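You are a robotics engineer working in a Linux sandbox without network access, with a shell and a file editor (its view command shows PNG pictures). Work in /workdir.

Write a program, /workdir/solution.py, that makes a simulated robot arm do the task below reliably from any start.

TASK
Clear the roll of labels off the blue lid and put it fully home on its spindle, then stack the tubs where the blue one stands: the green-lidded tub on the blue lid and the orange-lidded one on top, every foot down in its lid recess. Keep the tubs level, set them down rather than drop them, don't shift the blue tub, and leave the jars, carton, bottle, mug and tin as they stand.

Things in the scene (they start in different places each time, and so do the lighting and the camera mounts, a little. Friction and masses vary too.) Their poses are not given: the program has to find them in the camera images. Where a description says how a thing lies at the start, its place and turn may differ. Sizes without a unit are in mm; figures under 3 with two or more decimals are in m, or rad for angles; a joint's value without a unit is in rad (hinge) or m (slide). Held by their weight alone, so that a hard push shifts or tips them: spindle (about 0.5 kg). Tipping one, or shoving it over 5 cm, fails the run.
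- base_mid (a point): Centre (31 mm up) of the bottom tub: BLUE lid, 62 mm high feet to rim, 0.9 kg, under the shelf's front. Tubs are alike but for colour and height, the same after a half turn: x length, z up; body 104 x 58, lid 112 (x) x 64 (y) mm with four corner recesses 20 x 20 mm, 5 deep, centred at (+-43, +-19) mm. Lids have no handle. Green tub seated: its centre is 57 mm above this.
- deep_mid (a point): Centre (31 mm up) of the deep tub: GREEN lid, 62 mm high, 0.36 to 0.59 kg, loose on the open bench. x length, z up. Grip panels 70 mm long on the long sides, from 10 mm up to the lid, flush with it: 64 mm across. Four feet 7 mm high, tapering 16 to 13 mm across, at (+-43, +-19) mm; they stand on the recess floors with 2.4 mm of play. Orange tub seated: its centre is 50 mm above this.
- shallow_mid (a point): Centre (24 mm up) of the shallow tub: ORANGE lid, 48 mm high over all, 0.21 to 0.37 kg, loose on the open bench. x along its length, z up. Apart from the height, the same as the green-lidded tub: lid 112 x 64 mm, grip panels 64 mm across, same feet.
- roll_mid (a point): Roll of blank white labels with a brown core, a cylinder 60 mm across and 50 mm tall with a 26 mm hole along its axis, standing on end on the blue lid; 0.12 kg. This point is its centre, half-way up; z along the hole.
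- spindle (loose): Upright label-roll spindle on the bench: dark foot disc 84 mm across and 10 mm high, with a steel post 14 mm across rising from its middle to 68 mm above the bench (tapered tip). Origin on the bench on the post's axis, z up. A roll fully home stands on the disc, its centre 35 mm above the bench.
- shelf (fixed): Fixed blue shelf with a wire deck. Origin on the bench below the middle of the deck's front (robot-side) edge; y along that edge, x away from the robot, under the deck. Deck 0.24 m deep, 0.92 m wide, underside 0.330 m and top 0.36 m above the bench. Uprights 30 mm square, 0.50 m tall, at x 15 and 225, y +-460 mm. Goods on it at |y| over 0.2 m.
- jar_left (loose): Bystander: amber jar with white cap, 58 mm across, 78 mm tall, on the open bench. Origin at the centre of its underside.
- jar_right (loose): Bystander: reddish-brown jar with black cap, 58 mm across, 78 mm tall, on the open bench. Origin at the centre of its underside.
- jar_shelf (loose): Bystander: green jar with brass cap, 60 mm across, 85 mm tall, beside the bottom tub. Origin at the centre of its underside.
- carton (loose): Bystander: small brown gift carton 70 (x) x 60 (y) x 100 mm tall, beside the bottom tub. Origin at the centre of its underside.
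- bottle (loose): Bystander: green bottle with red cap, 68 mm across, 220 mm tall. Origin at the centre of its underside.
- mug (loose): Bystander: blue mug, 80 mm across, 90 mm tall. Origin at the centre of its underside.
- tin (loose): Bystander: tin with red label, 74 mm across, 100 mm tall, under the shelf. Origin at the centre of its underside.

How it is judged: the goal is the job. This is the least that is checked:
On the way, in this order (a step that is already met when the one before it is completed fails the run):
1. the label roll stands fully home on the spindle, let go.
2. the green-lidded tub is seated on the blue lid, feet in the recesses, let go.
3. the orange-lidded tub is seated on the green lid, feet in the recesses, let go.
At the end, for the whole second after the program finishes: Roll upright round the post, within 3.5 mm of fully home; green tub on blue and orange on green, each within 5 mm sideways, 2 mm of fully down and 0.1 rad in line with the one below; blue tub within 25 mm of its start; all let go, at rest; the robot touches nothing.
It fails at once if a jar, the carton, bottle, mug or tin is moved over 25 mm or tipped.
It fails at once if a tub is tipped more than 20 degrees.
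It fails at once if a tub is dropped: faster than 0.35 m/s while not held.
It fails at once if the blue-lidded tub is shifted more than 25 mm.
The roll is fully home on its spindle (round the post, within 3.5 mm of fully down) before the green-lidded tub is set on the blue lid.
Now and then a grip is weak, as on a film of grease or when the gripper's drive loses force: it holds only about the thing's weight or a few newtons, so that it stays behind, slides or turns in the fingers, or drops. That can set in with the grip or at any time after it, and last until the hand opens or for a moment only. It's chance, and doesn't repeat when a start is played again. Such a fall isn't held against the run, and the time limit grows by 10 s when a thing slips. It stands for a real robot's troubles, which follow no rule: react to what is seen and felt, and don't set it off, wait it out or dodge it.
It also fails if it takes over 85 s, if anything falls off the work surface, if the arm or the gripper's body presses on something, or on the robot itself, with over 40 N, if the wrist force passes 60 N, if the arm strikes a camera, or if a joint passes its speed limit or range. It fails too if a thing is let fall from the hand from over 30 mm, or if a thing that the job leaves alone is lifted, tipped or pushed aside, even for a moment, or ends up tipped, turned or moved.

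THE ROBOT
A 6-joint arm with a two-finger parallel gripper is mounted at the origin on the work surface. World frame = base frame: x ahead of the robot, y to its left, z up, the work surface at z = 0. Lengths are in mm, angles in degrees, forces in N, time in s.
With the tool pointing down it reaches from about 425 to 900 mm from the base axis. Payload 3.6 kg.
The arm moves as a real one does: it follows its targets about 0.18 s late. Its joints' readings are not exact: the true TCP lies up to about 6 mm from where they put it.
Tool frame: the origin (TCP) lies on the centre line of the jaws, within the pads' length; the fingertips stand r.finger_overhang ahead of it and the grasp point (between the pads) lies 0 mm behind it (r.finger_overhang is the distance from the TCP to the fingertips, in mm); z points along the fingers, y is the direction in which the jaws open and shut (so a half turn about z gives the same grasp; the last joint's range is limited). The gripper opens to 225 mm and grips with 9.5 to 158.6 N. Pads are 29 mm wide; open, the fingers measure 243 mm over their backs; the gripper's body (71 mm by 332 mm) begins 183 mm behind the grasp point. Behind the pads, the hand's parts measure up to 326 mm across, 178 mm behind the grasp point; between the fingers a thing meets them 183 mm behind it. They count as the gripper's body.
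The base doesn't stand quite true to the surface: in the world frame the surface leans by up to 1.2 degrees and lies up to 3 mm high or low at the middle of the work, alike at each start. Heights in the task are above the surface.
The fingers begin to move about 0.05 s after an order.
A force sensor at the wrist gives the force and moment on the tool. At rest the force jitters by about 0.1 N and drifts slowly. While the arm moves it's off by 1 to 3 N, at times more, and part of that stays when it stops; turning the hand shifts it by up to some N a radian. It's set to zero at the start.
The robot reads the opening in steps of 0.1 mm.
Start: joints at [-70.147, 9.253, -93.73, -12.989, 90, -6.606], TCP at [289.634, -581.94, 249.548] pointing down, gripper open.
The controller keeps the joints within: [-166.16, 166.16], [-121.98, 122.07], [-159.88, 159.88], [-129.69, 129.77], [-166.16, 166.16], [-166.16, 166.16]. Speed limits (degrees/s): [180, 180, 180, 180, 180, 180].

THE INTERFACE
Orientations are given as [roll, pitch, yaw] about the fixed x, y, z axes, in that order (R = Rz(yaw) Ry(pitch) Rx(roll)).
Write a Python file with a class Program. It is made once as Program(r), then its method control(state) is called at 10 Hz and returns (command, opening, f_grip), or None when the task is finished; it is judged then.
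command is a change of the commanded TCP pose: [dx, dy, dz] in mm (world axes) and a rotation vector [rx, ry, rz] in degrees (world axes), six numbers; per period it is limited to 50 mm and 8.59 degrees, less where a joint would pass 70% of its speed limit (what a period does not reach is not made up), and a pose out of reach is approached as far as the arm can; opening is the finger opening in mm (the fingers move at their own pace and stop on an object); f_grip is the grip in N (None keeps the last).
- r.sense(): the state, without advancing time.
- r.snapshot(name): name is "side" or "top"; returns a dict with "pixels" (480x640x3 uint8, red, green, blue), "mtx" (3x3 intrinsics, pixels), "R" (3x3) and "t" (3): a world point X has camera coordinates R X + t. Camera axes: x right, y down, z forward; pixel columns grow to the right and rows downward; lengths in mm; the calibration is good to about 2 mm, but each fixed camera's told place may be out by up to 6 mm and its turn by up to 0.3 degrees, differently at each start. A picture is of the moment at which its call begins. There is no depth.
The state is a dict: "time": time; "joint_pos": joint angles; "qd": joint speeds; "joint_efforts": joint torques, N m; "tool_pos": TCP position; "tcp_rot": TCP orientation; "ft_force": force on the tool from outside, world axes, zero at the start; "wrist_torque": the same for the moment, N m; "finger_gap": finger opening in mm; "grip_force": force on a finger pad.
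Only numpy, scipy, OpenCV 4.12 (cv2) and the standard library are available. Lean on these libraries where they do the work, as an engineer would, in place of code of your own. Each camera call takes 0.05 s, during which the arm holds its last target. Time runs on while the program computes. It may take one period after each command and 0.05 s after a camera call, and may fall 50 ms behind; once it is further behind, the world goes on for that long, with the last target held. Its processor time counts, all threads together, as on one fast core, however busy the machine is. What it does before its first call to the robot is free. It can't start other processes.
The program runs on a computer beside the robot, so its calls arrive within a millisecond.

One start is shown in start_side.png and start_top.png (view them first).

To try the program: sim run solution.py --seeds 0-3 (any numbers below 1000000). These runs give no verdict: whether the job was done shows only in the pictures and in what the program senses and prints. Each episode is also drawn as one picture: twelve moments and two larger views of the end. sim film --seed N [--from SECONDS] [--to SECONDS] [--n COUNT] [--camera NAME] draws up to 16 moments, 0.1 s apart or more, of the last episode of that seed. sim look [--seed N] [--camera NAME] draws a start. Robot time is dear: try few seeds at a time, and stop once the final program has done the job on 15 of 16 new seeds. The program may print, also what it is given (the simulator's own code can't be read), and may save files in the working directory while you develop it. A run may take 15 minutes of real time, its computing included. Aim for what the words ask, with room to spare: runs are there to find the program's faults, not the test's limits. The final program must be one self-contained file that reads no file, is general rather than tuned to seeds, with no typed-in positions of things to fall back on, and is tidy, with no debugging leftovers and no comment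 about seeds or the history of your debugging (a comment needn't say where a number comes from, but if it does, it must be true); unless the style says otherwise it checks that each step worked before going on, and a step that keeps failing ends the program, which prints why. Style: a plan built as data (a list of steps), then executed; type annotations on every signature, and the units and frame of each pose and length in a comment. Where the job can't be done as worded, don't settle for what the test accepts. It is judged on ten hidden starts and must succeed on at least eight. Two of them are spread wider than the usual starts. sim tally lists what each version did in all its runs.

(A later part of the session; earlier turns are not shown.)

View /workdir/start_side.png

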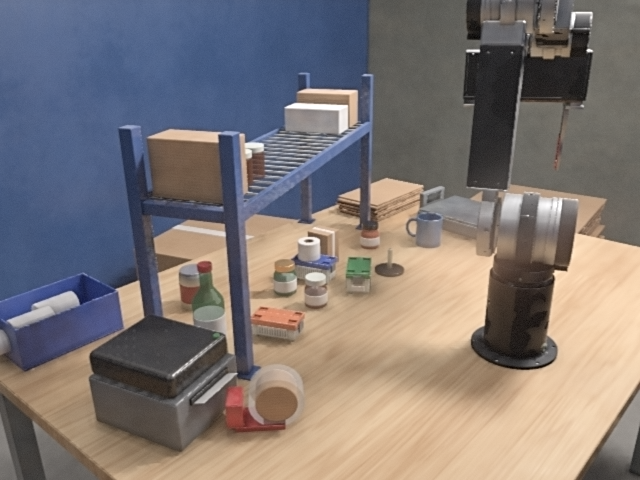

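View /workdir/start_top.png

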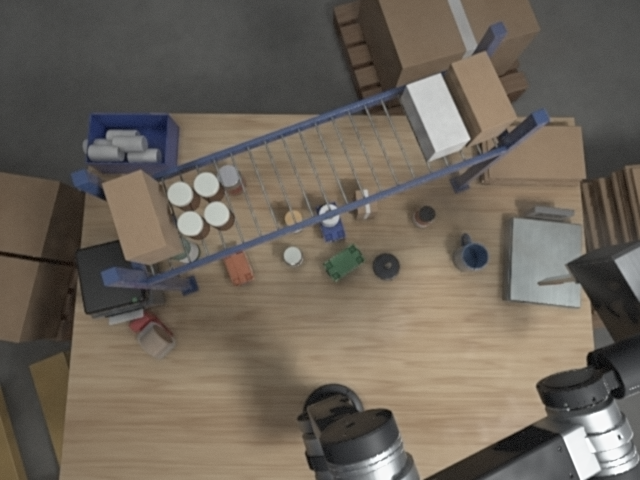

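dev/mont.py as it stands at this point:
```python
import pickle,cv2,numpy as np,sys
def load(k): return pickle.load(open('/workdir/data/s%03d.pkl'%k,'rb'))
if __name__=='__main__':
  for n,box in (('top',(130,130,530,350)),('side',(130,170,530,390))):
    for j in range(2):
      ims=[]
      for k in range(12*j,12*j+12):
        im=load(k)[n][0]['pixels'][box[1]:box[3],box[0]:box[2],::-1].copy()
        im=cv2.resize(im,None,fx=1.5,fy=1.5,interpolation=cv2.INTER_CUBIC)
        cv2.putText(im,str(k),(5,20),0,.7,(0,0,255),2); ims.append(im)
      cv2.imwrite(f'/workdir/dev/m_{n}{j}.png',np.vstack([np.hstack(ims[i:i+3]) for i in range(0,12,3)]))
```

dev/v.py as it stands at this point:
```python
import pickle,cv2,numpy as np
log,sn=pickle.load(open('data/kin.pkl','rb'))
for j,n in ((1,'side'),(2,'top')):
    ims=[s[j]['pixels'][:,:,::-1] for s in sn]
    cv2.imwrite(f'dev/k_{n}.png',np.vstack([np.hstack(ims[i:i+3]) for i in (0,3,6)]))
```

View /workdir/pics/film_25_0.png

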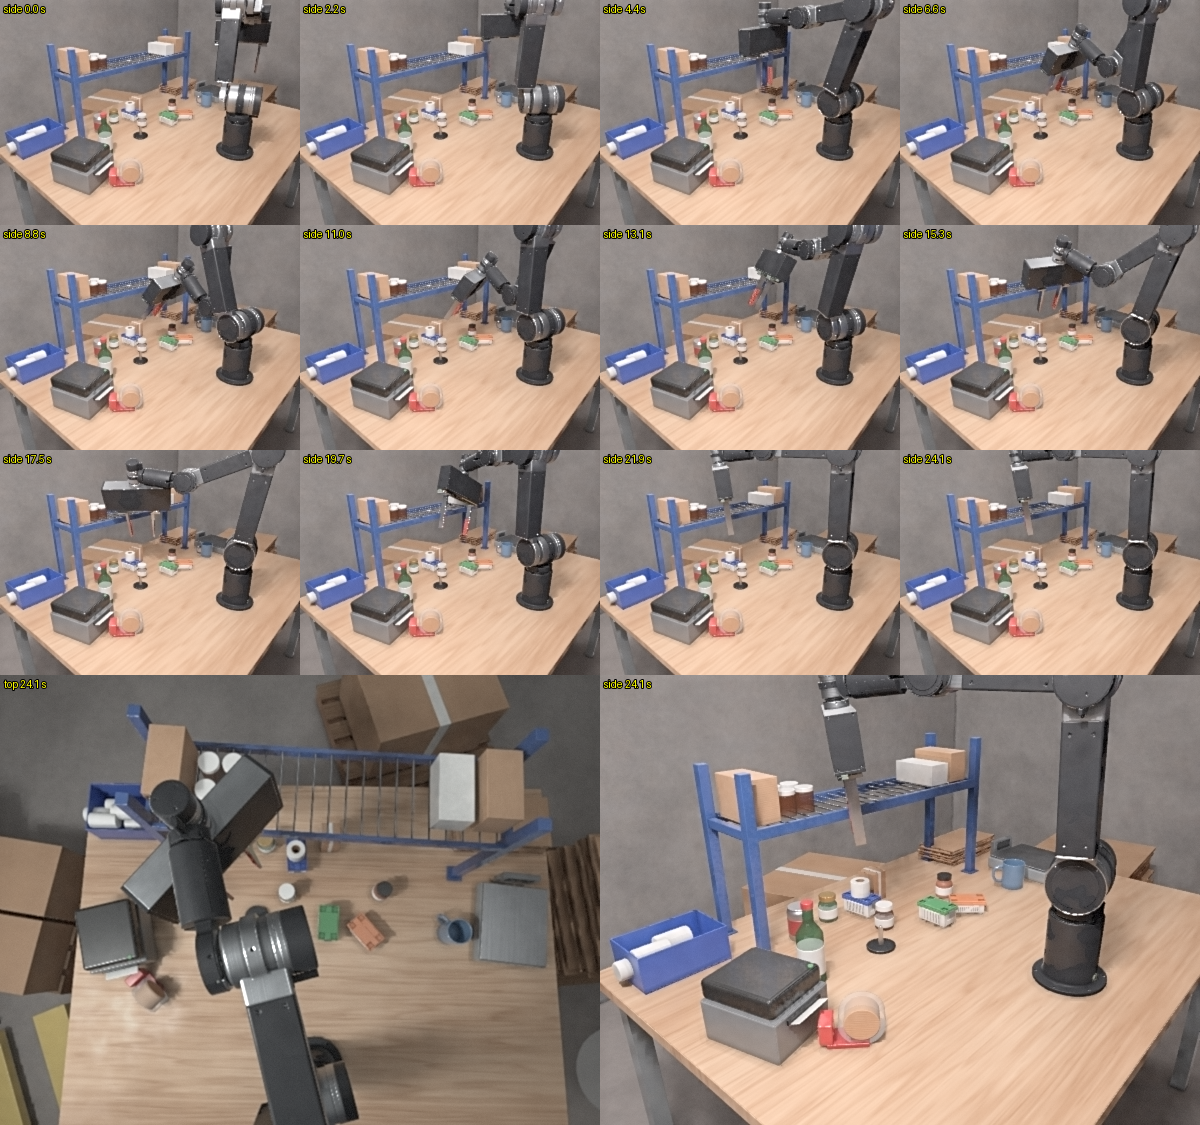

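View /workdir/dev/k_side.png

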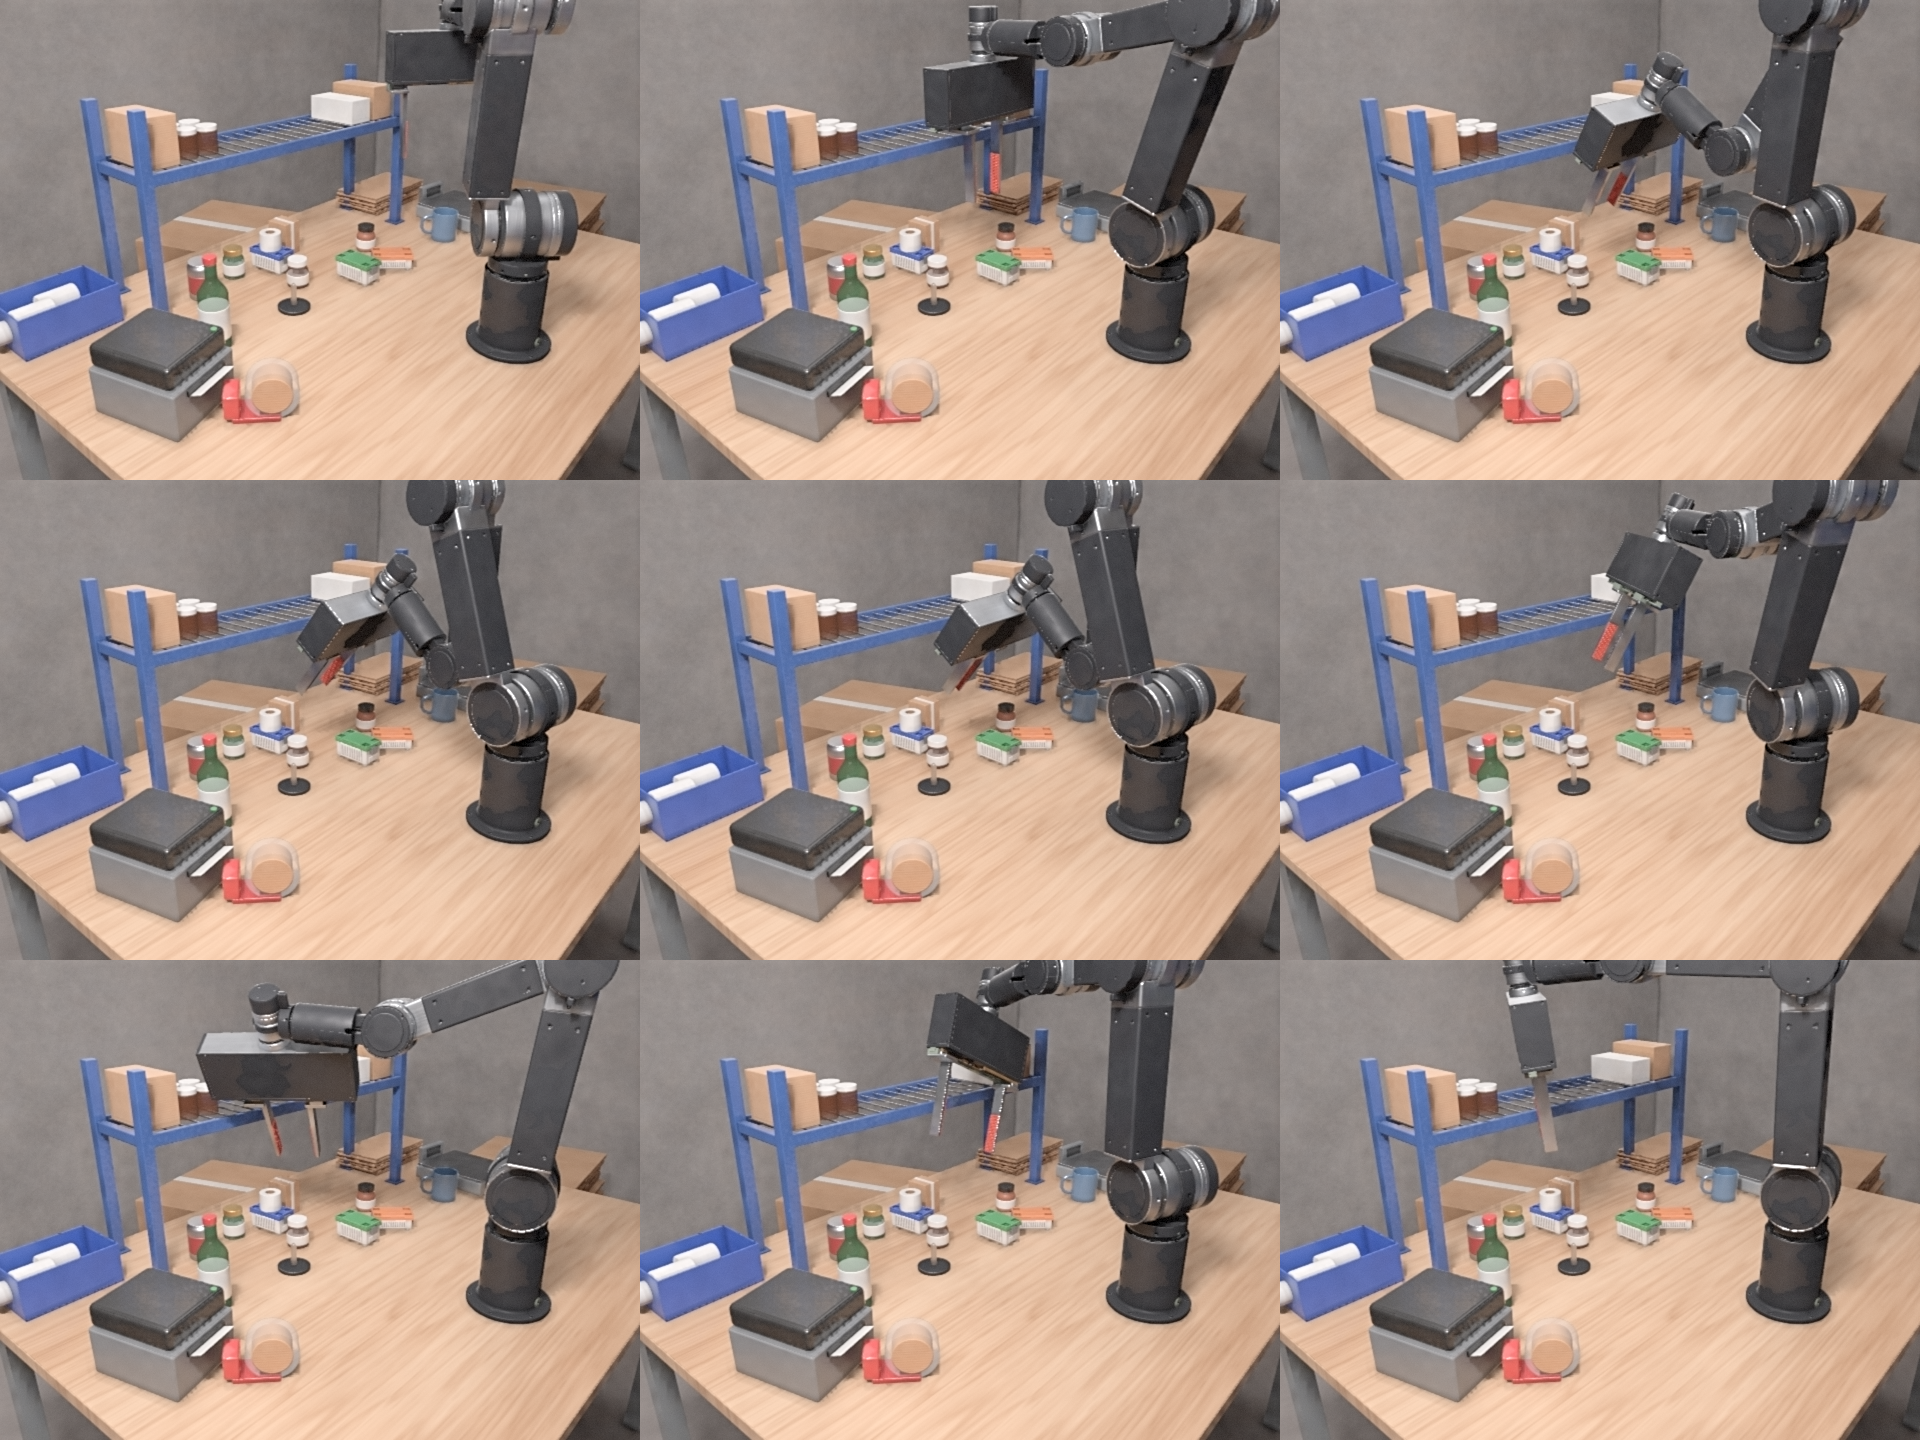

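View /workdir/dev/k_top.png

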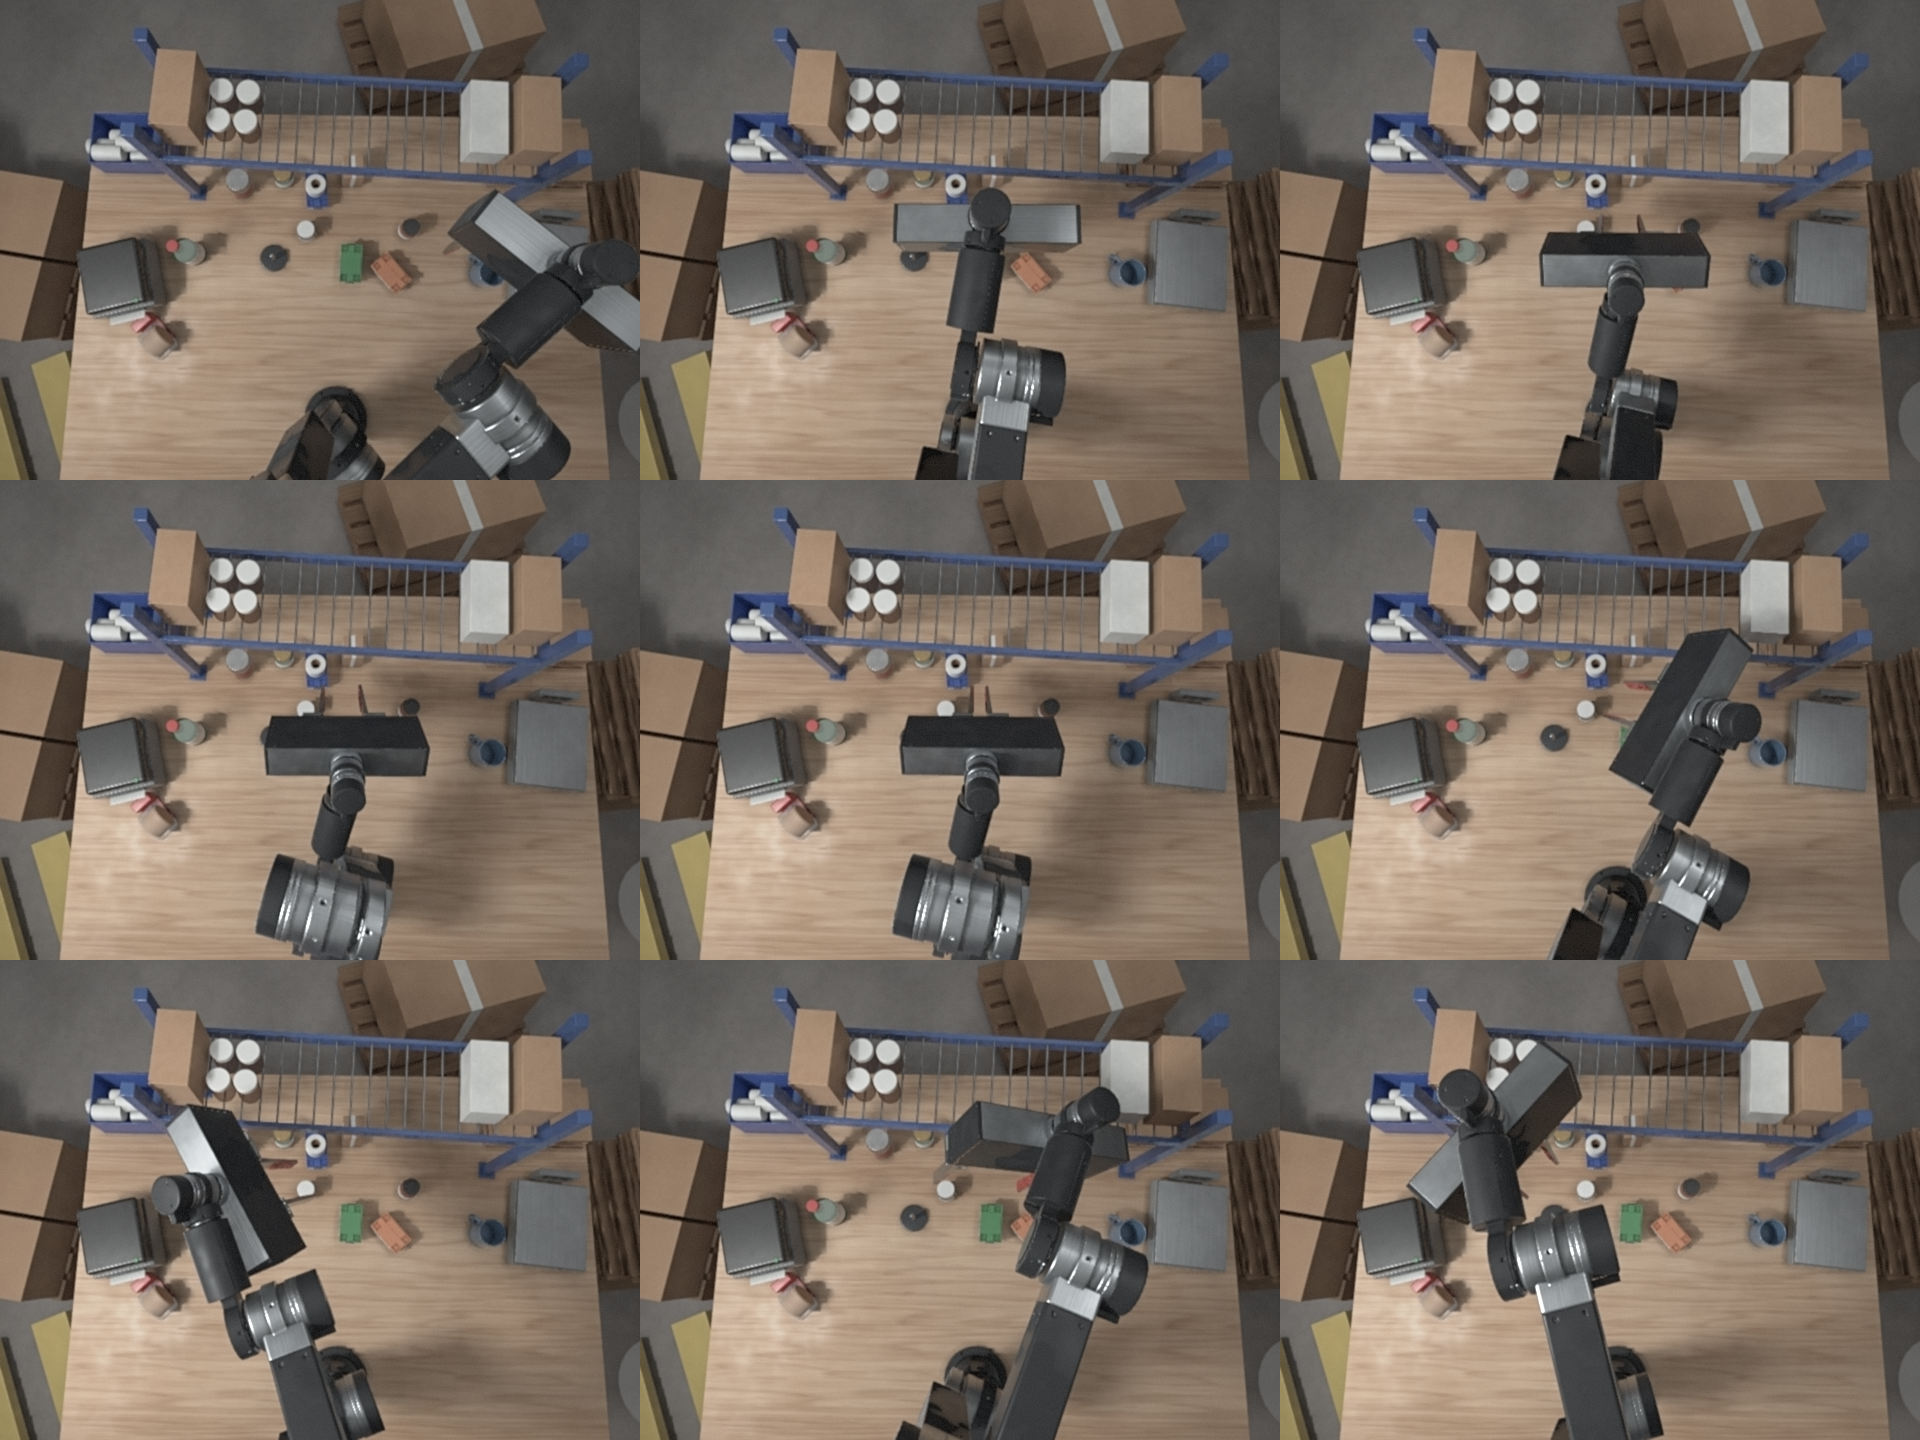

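```bash
cd /workdir; cat > dev/fit.py <<'E'
import pickle,numpy as np
from scipy.spatial.transform import Rotation as Ro
from scipy.optimize import least_squares
np.set_printoptions(precision=3,suppress=True,linewidth=150)
log,sn=pickle.load(open('data/kin.pkl','rb'))
Q=np.radians([l[0]['joint_pos'] for l in log]);Pp=np.array([l[0]['tool_pos'] for l in log]);Rr=Ro.from_euler('xyz',[l[0]['tcp_rot'] for l in log],degrees=True)
def fk(x,Q):
    R=Ro.identity(len(Q));p=np.zeros((len(Q),3))
    for i in range(6):
        w=x[6*i:6*i+3];w=w/np.linalg.norm(w);c=x[6*i+3:6*i+6]
        Ri=Ro.from_rotvec(Q[:,i:i+1]*w); p=p+R.apply(c-Ri.apply(c)); R=R*Ri
    return p+R.apply(x[36:39]),R*Ro.from_rotvec(x[39:42])
def res(x):
    p,R=fk(x,Q); return np.r_[(p-Pp).ravel(),300*(R*Rr.inv()).as_rotvec().ravel(),[np.linalg.norm(x[6*i:6*i+3])-1 for i in range(6)],[x[6*i:6*i+3]@x[6*i+3:6*i+6] for i in range(6)]]
best=None
for s5 in (1,-1):
  for s6 in (1,-1):
    x=np.r_[0,0,1,0,0,0, 0,1,0,0,0,280, 0,-1,0,0,0,700, 0,1,0,0,0,1050, 0,0,s5,0,80,0, 0,s6,0,0,0,1250, 0,400,1250, 1.5,0,0].astype(float)
    r=least_squares(res,x,max_nfev=80,x_scale='jac'); print(r.cost)
    if best is None or r.cost<best.cost: best=r
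print(best.x[:36].reshape(6,6),best.x[36:39],Ro.from_rotvec(best.x[39:]).as_matrix(),np.abs(best.fun).max())
for l in log[:60]: print(round(l[0]['time'],2),l[0]['tool_pos']-l[1],l[0]['ft_force'],l[0]['wrist_torque'],l[0]['finger_gap'])
E
python3 dev/fit.py
```

```text
2.9255138949822476e-23
3.146185886101998e-23
0.41611892019195357
124.09674739732073
[[   0.     -0.      1.      0.      0.     -0.  ]
 [  -0.      1.      0.     -0.     -0.    279.9 ]
 [   0.     -1.     -0.     -0.     -0.    709.3 ]
 [  -0.      1.      0.     -0.     -0.   1053.84]
 [  -0.     -0.      1.     -0.     74.79    0.  ]
 [   0.     -1.     -0.     -0.     -0.   1294.74]] [  -0.   -301.99 1294.74] [[ 0. -1.  0.]
 [-0. -0. -1.]
 [ 1.  0. -0.]] 1.1652900866465643e-12
0.0 [0. 0. 0.] [0. 0. 0.] [-0.    -0.001  0.001] 224.856
0.1 [ -8.362 -17.636  -3.878] [-2.005 -3.444 -2.101] [-0.427  0.239 -0.024] 224.856
0.2 [-12.765 -29.288  -5.135] [-1.736 -2.363 -0.08 ] [-0.367  0.132 -0.025] 224.856
0.3 [-14.02  -32.268  -5.493] [-1.182 -0.779  0.503] [-0.095  0.07   0.009] 224.856
0.4 [-14.202 -32.349  -5.677] [-1.179 -0.179  0.599] [-0.029  0.019 -0.018] 224.856
0.5 [-14.119 -32.008  -5.682] [-0.748  0.001  0.414] [-0.006  0.025  0.003] 224.856
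0.6 [-14.076 -31.686  -5.745] [-1.454 -0.114  0.126] [0.012 0.03  0.005] 224.856
0.7 [-14.082 -31.479  -5.842] [-1.818  0.01   0.08 ] [0.007 0.038 0.017] 224.856
0.8 [-14.114 -31.373  -5.936] [-1.765  0.313 -0.287] [0.01  0.037 0.007] 224.856
0.9 [-14.15  -31.319  -6.015] [-1.935 -0.224 -0.166] [0.009 0.053 0.01 ] 224.856
1.0 [-14.182 -31.301  -6.078] [-1.763  0.246 -0.413] [0.004 0.059 0.018] 224.856
1.1 [-14.2   -31.291  -6.123] [-1.973  0.033 -0.151] [0.002 0.075 0.007] 224.856
1.2 [-14.215 -31.289  -6.144] [-1.586  0.694 -0.227] [0.007 0.077 0.028] 224.856
1.3 [-14.238 -31.285  -6.161] [-3.319 -0.132 -0.013] [0.011 0.095 0.008] 224.856
1.4 [ -6.952 -15.891  -2.717] [-1.307  3.748  0.262] [ 0.345 -0.084  0.041] 224.856
1.5 [-2.37  -6.    -0.454] [-1.782  2.384  0.527] [ 0.258 -0.026  0.032] 224.856
1.6 [-0.698 -2.108  0.193] [-2.484  1.16   0.156] [0.081 0.049 0.032] 224.856
1.7 [-0.217 -0.868  0.302] [-2.641  0.279 -0.056] [0.024 0.078 0.027] 224.856
1.8 [-0.092 -0.52   0.334] [-2.6    0.141 -0.147] [0.016 0.094 0.02 ] 224.856
1.9 [-0.052 -0.414  0.358] [-2.533  0.162 -0.153] [0.007 0.091 0.022] 224.856
2.0 [-0.023 -0.364  0.388] [-2.556  0.084 -0.08 ] [0.002 0.083 0.024] 224.856
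2.1 [ 0.008 -0.329  0.418] [-2.591  0.142 -0.213] [-0.     0.075  0.024] 224.856
2.2 [ 0.027 -0.301  0.435] [-2.662  0.212 -0.335] [0.023 0.093 0.013] 224.856
2.3 [ 0.043 -0.285  0.452] [-2.725  0.314 -0.285] [0.012 0.087 0.008] 224.856
2.5 [ 0.062 -0.261  0.46 ] [-2.682  0.199 -0.195] [0.019 0.102 0.016] 224.856
2.6 [ -4.116 -18.595   3.14 ] [-3.26  -3.353  0.67 ] [-0.394  0.154 -0.012] 221.94
2.7 [ -6.821 -28.152   4.109] [-3.398 -1.622 -0.152] [-0.243  0.142  0.007] 210.27599999999998
2.8 [ -8.333 -30.866   3.926] [-2.593 -0.868 -0.448] [-0.105  0.089  0.005] 196.992
2.9 [ -8.54  -31.948   4.096] [-2.775 -0.742  0.598] [-0.034  0.067  0.006] 183.492
3.0 [ -8.54  -32.411   4.301] [-3.838 -1.277  0.449] [-0.006  0.092  0.031] 169.992
3.1 [ -8.611 -32.567   4.316] [-3.188  0.488  0.511] [-0.001  0.096  0.017] 156.492
3.2 [ -8.676 -32.66    4.316] [-4.296 -0.659  0.079] [0.    0.111 0.035] 142.99200000000002
3.3 [ -8.746 -32.737   4.305] [-4.172 -0.704 -0.237] [-0.003  0.129  0.037] 129.492
3.4 [ -8.82  -32.814   4.29 ] [-5.022 -0.804  0.607] [0.004 0.145 0.027] 115.992
3.5 [ -8.891 -32.896   4.277] [-4.21  -0.221 -0.368] [0.005 0.129 0.037] 102.492
3.6 [ -8.967 -32.983   4.259] [-5.59  -1.033 -0.796] [-0.048  0.162  0.037] 92.016
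3.7 [ -9.036 -33.067   4.247] [-5.235 -1.48   0.348] [-0.044  0.175  0.039] 90.288
3.8 [ -9.107 -33.162   4.232] [-5.184 -1.664  0.591] [-0.043  0.169  0.032] 90.072
3.9 [ -9.173 -33.261   4.225] [-5.522 -1.795 -0.578] [-0.039  0.178  0.047] 89.964
4.0 [ -9.279 -33.349   4.619] [-6.423 -1.107 -0.381] [-0.042  0.156  0.035] 89.964
4.1 [ -9.291 -33.474   6.087] [-5.671 -2.344 -0.234] [-0.06   0.195  0.062] 89.964
4.2 [ -9.132 -33.628   7.659] [-5.752 -2.474  1.129] [-0.046  0.224  0.045] 89.964
4.3 [ -9.218 -33.721   7.938] [-6.145 -2.422  0.197] [-0.055  0.226  0.059] 89.964
4.4 [ -5.69  -17.795   5.684] [-6.416  0.562 -0.329] [0.267 0.139 0.043] 89.964
4.5 [-2.996 -6.669  3.874] [-6.18  -0.441 -0.132] [0.182 0.182 0.061] 89.964
4.6 [-1.44  -2.251  2.514] [-6.27  -1.489 -0.016] [0.045 0.195 0.06 ] 89.964
4.7 [-0.773 -0.864  1.509] [-6.783 -2.263  0.09 ] [-0.04   0.22   0.064] 89.964
4.8 [-0.456 -0.498  0.895] [-6.755 -2.466 -0.117] [-0.069  0.215  0.054] 89.964
4.9 [-0.294 -0.406  0.554] [-6.665 -2.515 -0.032] [-0.086  0.204  0.054] 89.964
5.0 [-0.201 -0.366  0.391] [-6.855 -2.514 -0.009] [-0.074  0.213  0.047] 89.964
5.1 [-0.148 -0.338  0.318] [-6.877 -2.561 -0.061] [-0.083  0.233  0.071] 89.964
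5.2 [-0.114 -0.31   0.296] [-6.913 -2.593 -0.094] [-0.071  0.216  0.064] 89.964
5.3 [-0.095 -0.291  0.289] [-6.796 -2.513 -0.042] [-0.065  0.222  0.067] 89.964
5.5 [-0.076 -0.268  0.295] [-6.907 -2.588 -0.066] [-0.066  0.233  0.044] 89.964
5.6 [-9.596 -0.455  6.642] [-7.044 -2.702  3.537] [-0.106  0.282  0.064] 89.964
5.7 [-14.823   0.003   7.715] [-6.114 -3.156  0.296] [-0.132  0.295  0.045] 89.964
5.8 [-16.422   1.076   8.086] [-6.226 -2.35   0.302] [-0.031  0.519  0.064] 89.964
5.9 [-16.674   1.344   8.026] [-6.749 -3.498  0.453] [-0.084  0.789  0.065] 89.964
6.0 [-16.584   1.414   8.672] [-7.108 -1.994 -1.295] [-0.088  1.227  0.053] 89.964
6.1 [-15.522   1.344  10.91 ] [-6.274 -1.883 -0.006] [-0.061  1.279  0.056] 89.964
```

```bash
cd /workdir; cat > dev/v.py <<'E'
import pickle,cv2,numpy as np,sys
sys.path.insert(0,'dev')
from mont import load
def crop(k,n,x,y,w=70,h=56):
    im=load(k)[n][0]['pixels'][y-h//2:y+h//2,x-w//2:x+w//2,::-1]
    return cv2.resize(im,None,fx=8,fy=8,interpolation=cv2.INTER_CUBIC)
a=[crop(1,'side',275,312),crop(1,'side',285,250),crop(17,'side',265,285),crop(1,'top',238,268),crop(1,'top',330,195),crop(15,'top',360,230),crop(7,'side',300,250),crop(14,'side',268,330),crop(13,'top',243,247)]
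cv2.imwrite('dev/z.png',np.vstack([np.hstack(a[i:i+3]) for i in (0,3,6)]))
d=load(7)
for n in ('side','top'):
  for k in (0,7,16):
    d=load(k);print(n,k,np.std(d[n][0]['pixels'].astype(float)-d[n][1]['pixels'])/1.41,d[n][0]['pixels'].mean())
log,sn=pickle.load(open('data/kin.pkl','rb'))
a=[cv2.resize(sn[i][1]['pixels'][y:y+200,x:x+200,::-1],None,fx=3,fy=3,interpolation=cv2.INTER_CUBIC) for i,x,y in ((1,260,20),(6,180,20),(7,250,20),(8,160,0),(3,270,50),(5,280,20))]
cv2.imwrite('dev/z2.png',np.vstack([np.hstack(a[i:i+3]) for i in (0,3)]))
E
python3 dev/v.py; sim look --seed 1 --camera nothing
```

View /workdir/dev/z.png

View /workdir/dev/z2.png

```text
side 0 1.3360275327548699 142.85368706597222
side 7 2.4956016669276693 80.23896158854167
side 16 2.510648037831438 75.53277994791667
top 0 1.6938770588805658 98.03853949652778
top 7 1.7420281623294074 99.47966037326388
top 16 1.6752314883414967 101.36064127604166
refused: cameras: side, top
```

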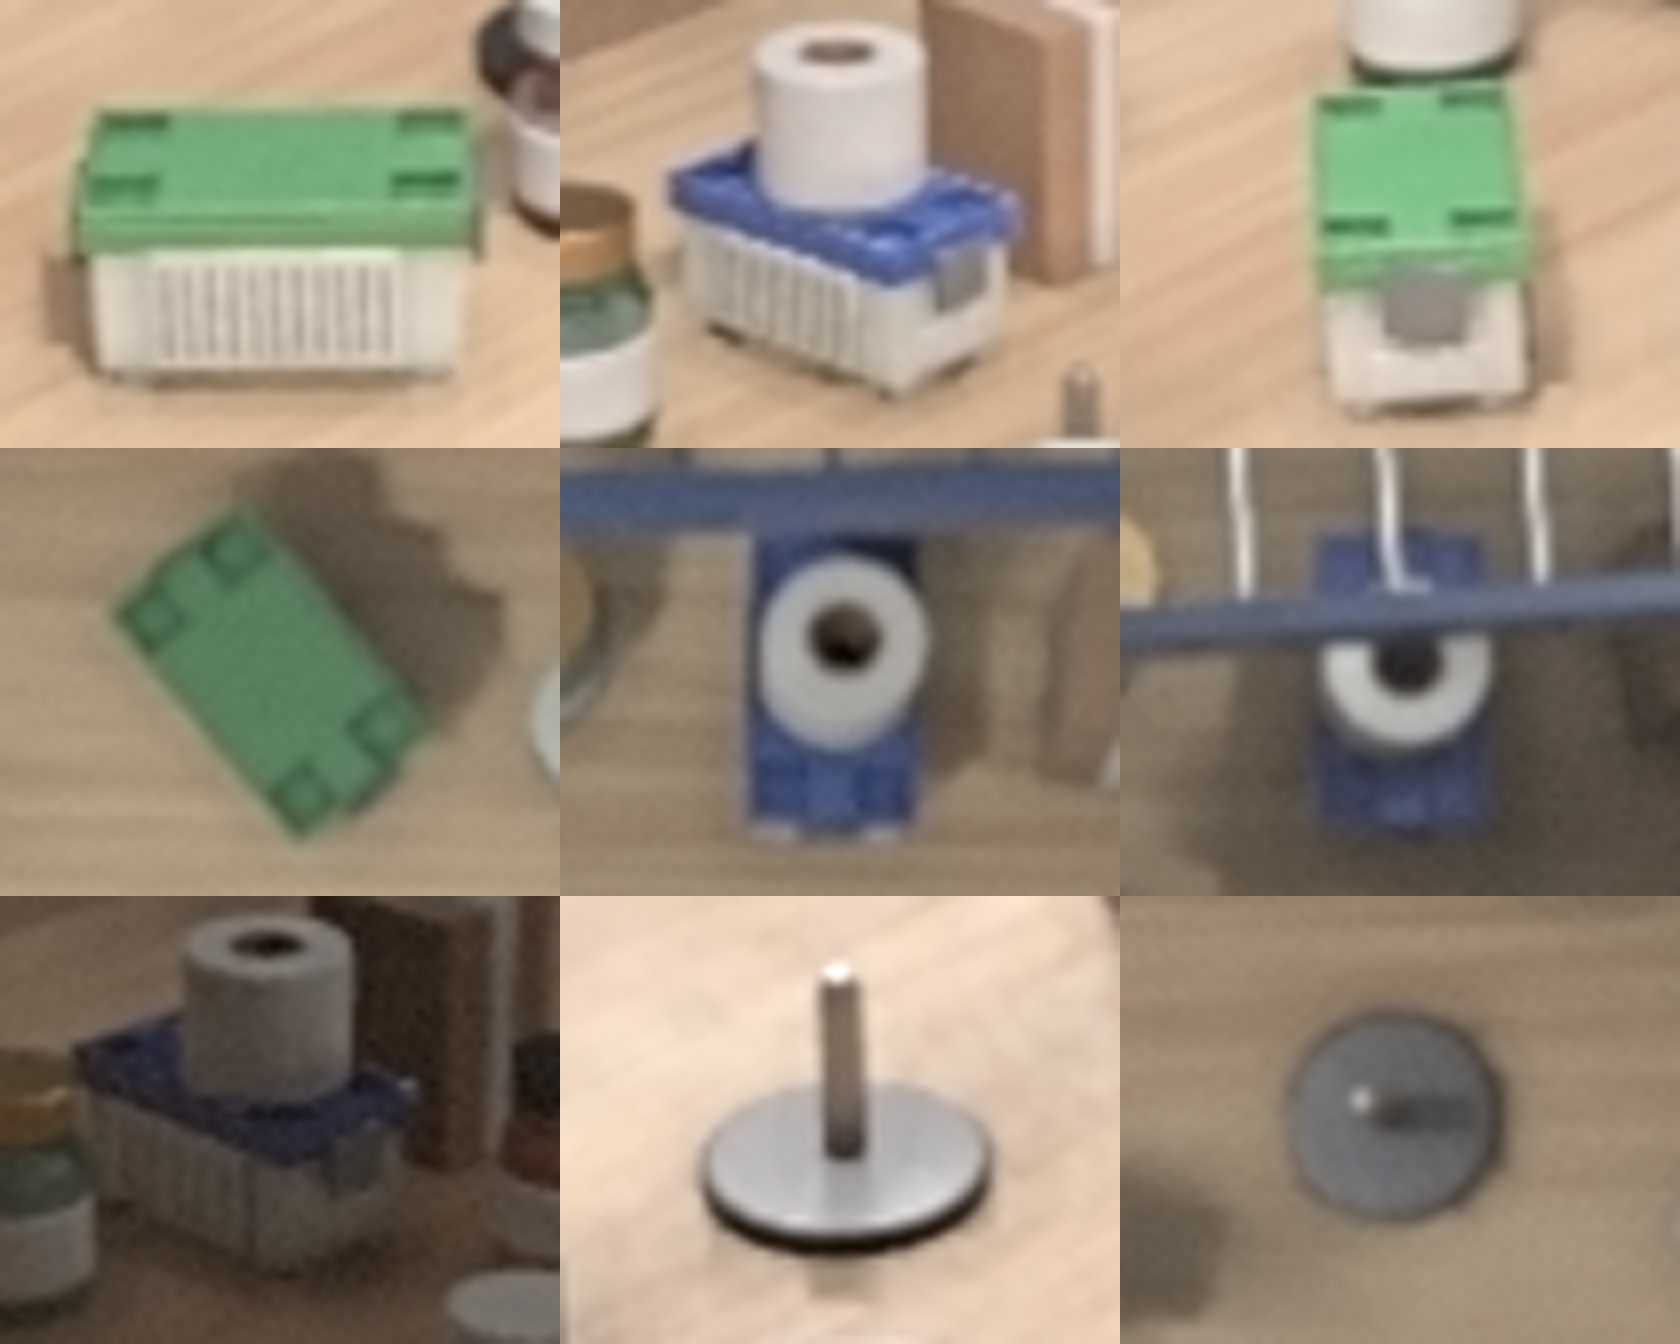

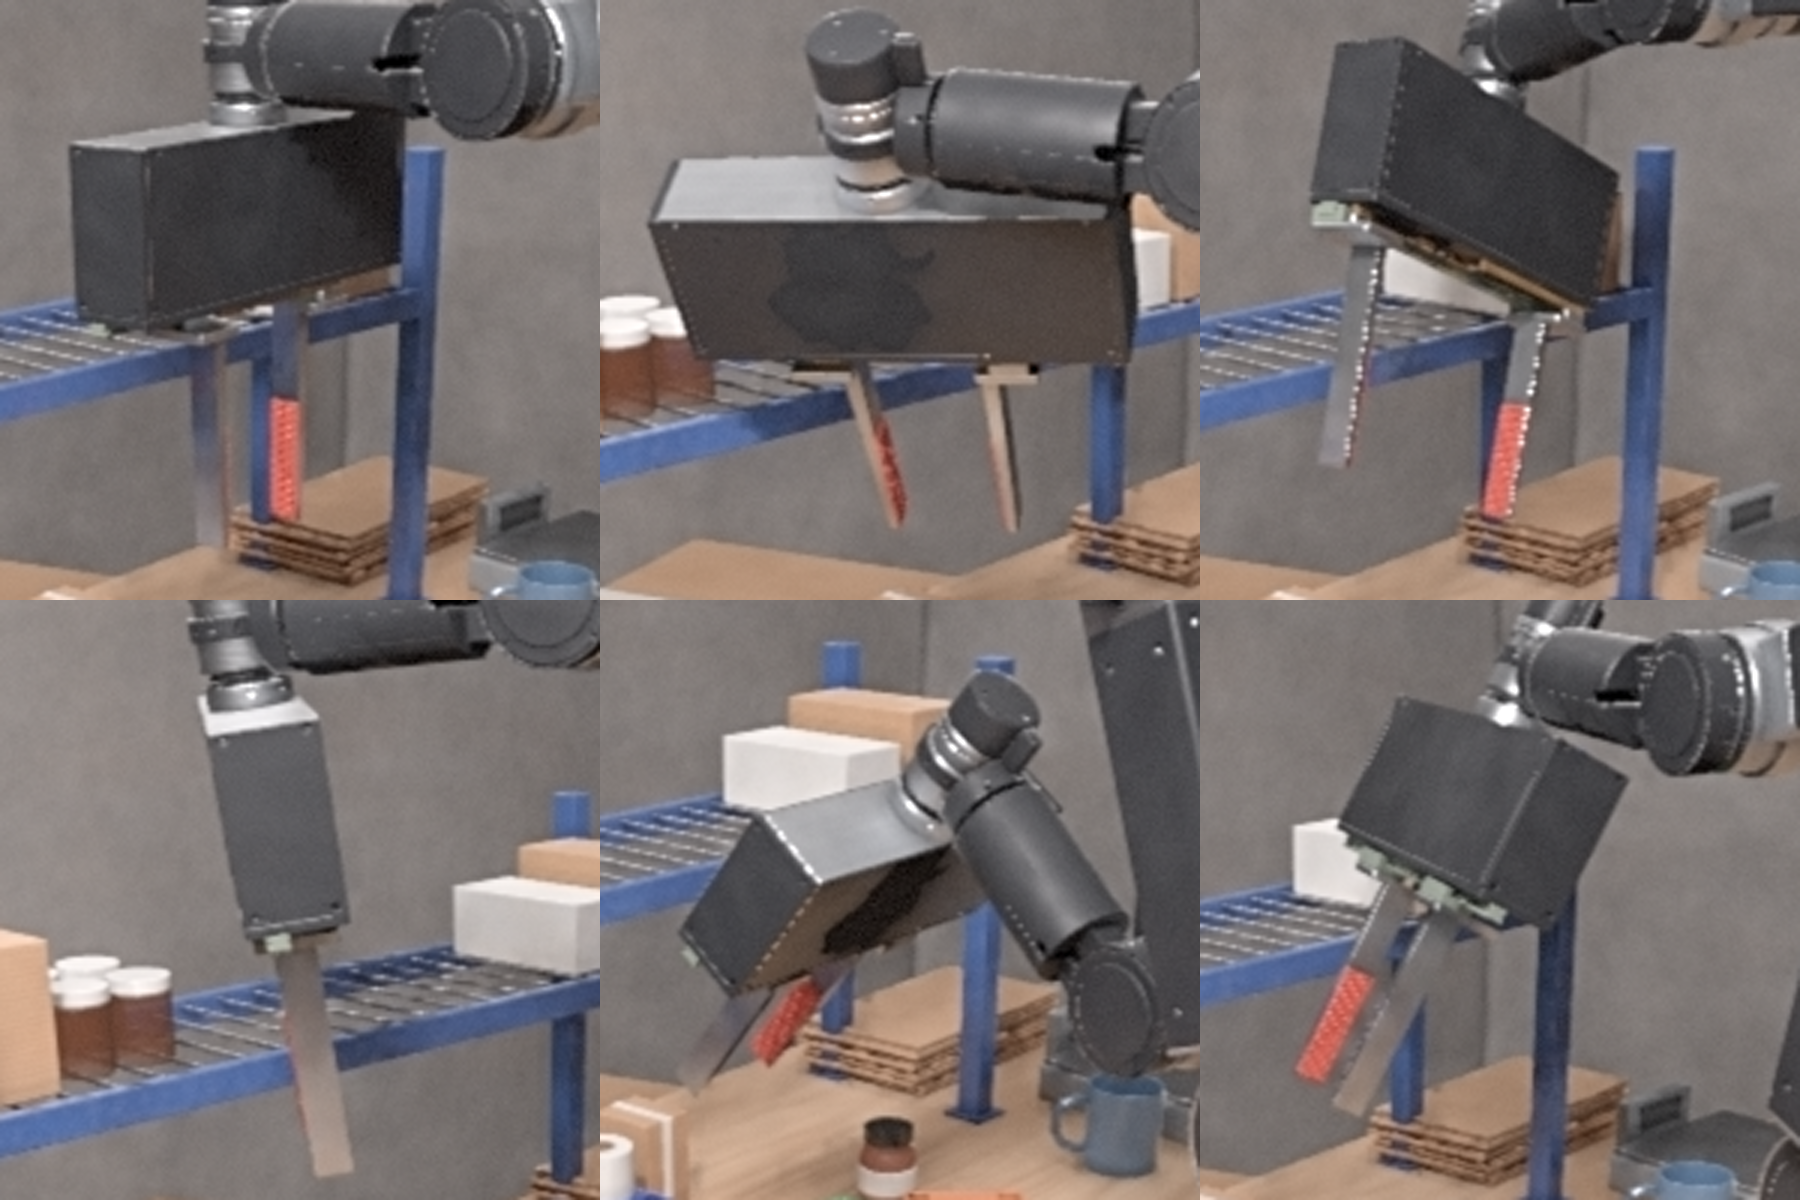

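```bash
cd /workdir; cat > dev/v.py <<'E'
import pickle,cv2,numpy as np,sys
sys.path.insert(0,'dev')
from mont import load
np.set_printoptions(precision=2,suppress=True,linewidth=150)
rows=[]
for k,n in ((0,'top'),(4,'top'),(15,'top'),(18,'top'),(7,'side'),(12,'side'),(14,'side'),(15,'side')):
    s=load(k)[n][0]; im=s['pixels'].astype(np.float32)
    g=np.array([[x,y,0] for x in range(300,700,20) for y in range(-300,300,20)]);c=g@s['R'].T+s['t'];uv=(c@s['mtx'].T);uv=(uv[:,:2]/uv[:,2:]).astype(int)
    b=np.median(im[uv[:,1],uv[:,0]],0);print(k,n,b,b/b.mean())
    im=im/b; im=cv2.GaussianBlur(im,(0,0),.7)
    l=im.mean(2)+.05
    a=(im[...,1]-(im[...,0]+im[...,2])/2)/l; w=(im[...,2]-im[...,0])/l
    box=(130,130,530,350) if n=='top' else (130,170,530,390)
    o=[s['pixels'][...,::-1]]+[cv2.applyColorMap(np.clip(v,0,255).astype(np.uint8),cv2.COLORMAP_TURBO) for v in (128+a*400,128+w*150,l*128)]
    rows.append(np.hstack([v[box[1]:box[3],box[0]:box[2]] for v in o]))
cv2.imwrite('dev/z.png',np.vstack(rows))
for k in range(24):
    d=load(k);print(k,[-(d[n][0]['R'].T@d[n][0]['t']) for n in ('top','side')])
E
python3 dev/v.py
```

View /workdir/dev/z.png

```text
0 top [143. 121. 103.] [1.17 0.99 0.84]
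4 top [115. 101.  84.] [1.15 1.01 0.84]
15 top [127.  114.   98.5] [1.12 1.01 0.87]
18 top [116.5 104.   91. ] [1.12 1.   0.88]
7 side [105.  88.  71.] [1.19 1.   0.81]
12 side [210. 177. 147.] [1.18 0.99 0.83]
14 side [215.5 189.  164. ] [1.14 1.   0.87]
15 side [177. 161. 147.] [1.09 1.   0.91]
0 [array([ 345.29,   35.53, 1297.83]), array([-463.42, 1149.2 ,  736.38])]
1 [array([ 344.67,   56.43, 1279.97]), array([-446.94, 1146.69,  732.19])]
2 [array([ 342.49,   27.76, 1280.86]), array([-461.95, 1157.49,  740.43])]
3 [array([ 348.48,   35.09, 1311.18]), array([-457.01, 1146.01,  750.46])]
4 [array([ 371.36,   23.83, 1313.75]), array([-446.  , 1159.8 ,  729.33])]
5 [array([ 361.34,   26.96, 1303.41]), array([-470.4 , 1158.19,  730.42])]
6 [array([ 340.32,   40.41, 1277.96]), array([-461.88, 1173.09,  723.24])]
7 [array([ 344.61,   49.51, 1314.24]), array([-438.6 , 1166.99,  731.48])]
8 [array([ 329.52,   35.53, 1288.17]), array([-470.78, 1143.35,  730.15])]
9 [array([ 359.39,   30.43, 1296.57]), array([-471.19, 1170.16,  734.92])]
10 [array([ 355.99,   36.6 , 1313.96]), array([-446.68, 1135.24,  740.62])]
11 [array([ 352.98,   49.38, 1285.54]), array([-445.6 , 1169.39,  750.88])]
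12 [array([ 341.  ,   28.47, 1300.44]), array([-452.71, 1172.55,  729.62])]
13 [array([ 368.72,   45.94, 1308.92]), array([-440.13, 1149.9 ,  742.01])]
14 [array([ 373.88,   50.79, 1289.06]), array([-470.1 , 1140.22,  744.82])]
15 [array([ 374.33,   23.76, 1306.8 ]), array([-443.33, 1152.59,  731.73])]
16 [array([ 331.56,   35.98, 1278.45]), array([-467.29, 1169.37,  717.61])]
17 [array([ 348.9 ,   64.1 , 1308.81]), array([-443.75, 1154.01,  718.  ])]
18 [array([ 366.29,   37.07, 1303.23]), array([-454.4 , 1147.43,  734.64])]
19 [array([ 375.52,   41.39, 1298.14]), array([-461.41, 1155.2 ,  716.84])]
20 [array([ 343.78,   52.2 , 1321.59]), array([-455.4 , 1143.43,  712.74])]
21 [array([ 370.92,   48.3 , 1318.75]), array([-463.89, 1164.33,  708.56])]
22 [array([ 339.71,   26.57, 1292.03]), array([-460.62, 1150.33,  730.7 ])]
23 [array([ 351.57,   19.36, 1283.85]), array([-435.8 , 1141.5 ,  728.04])]
```

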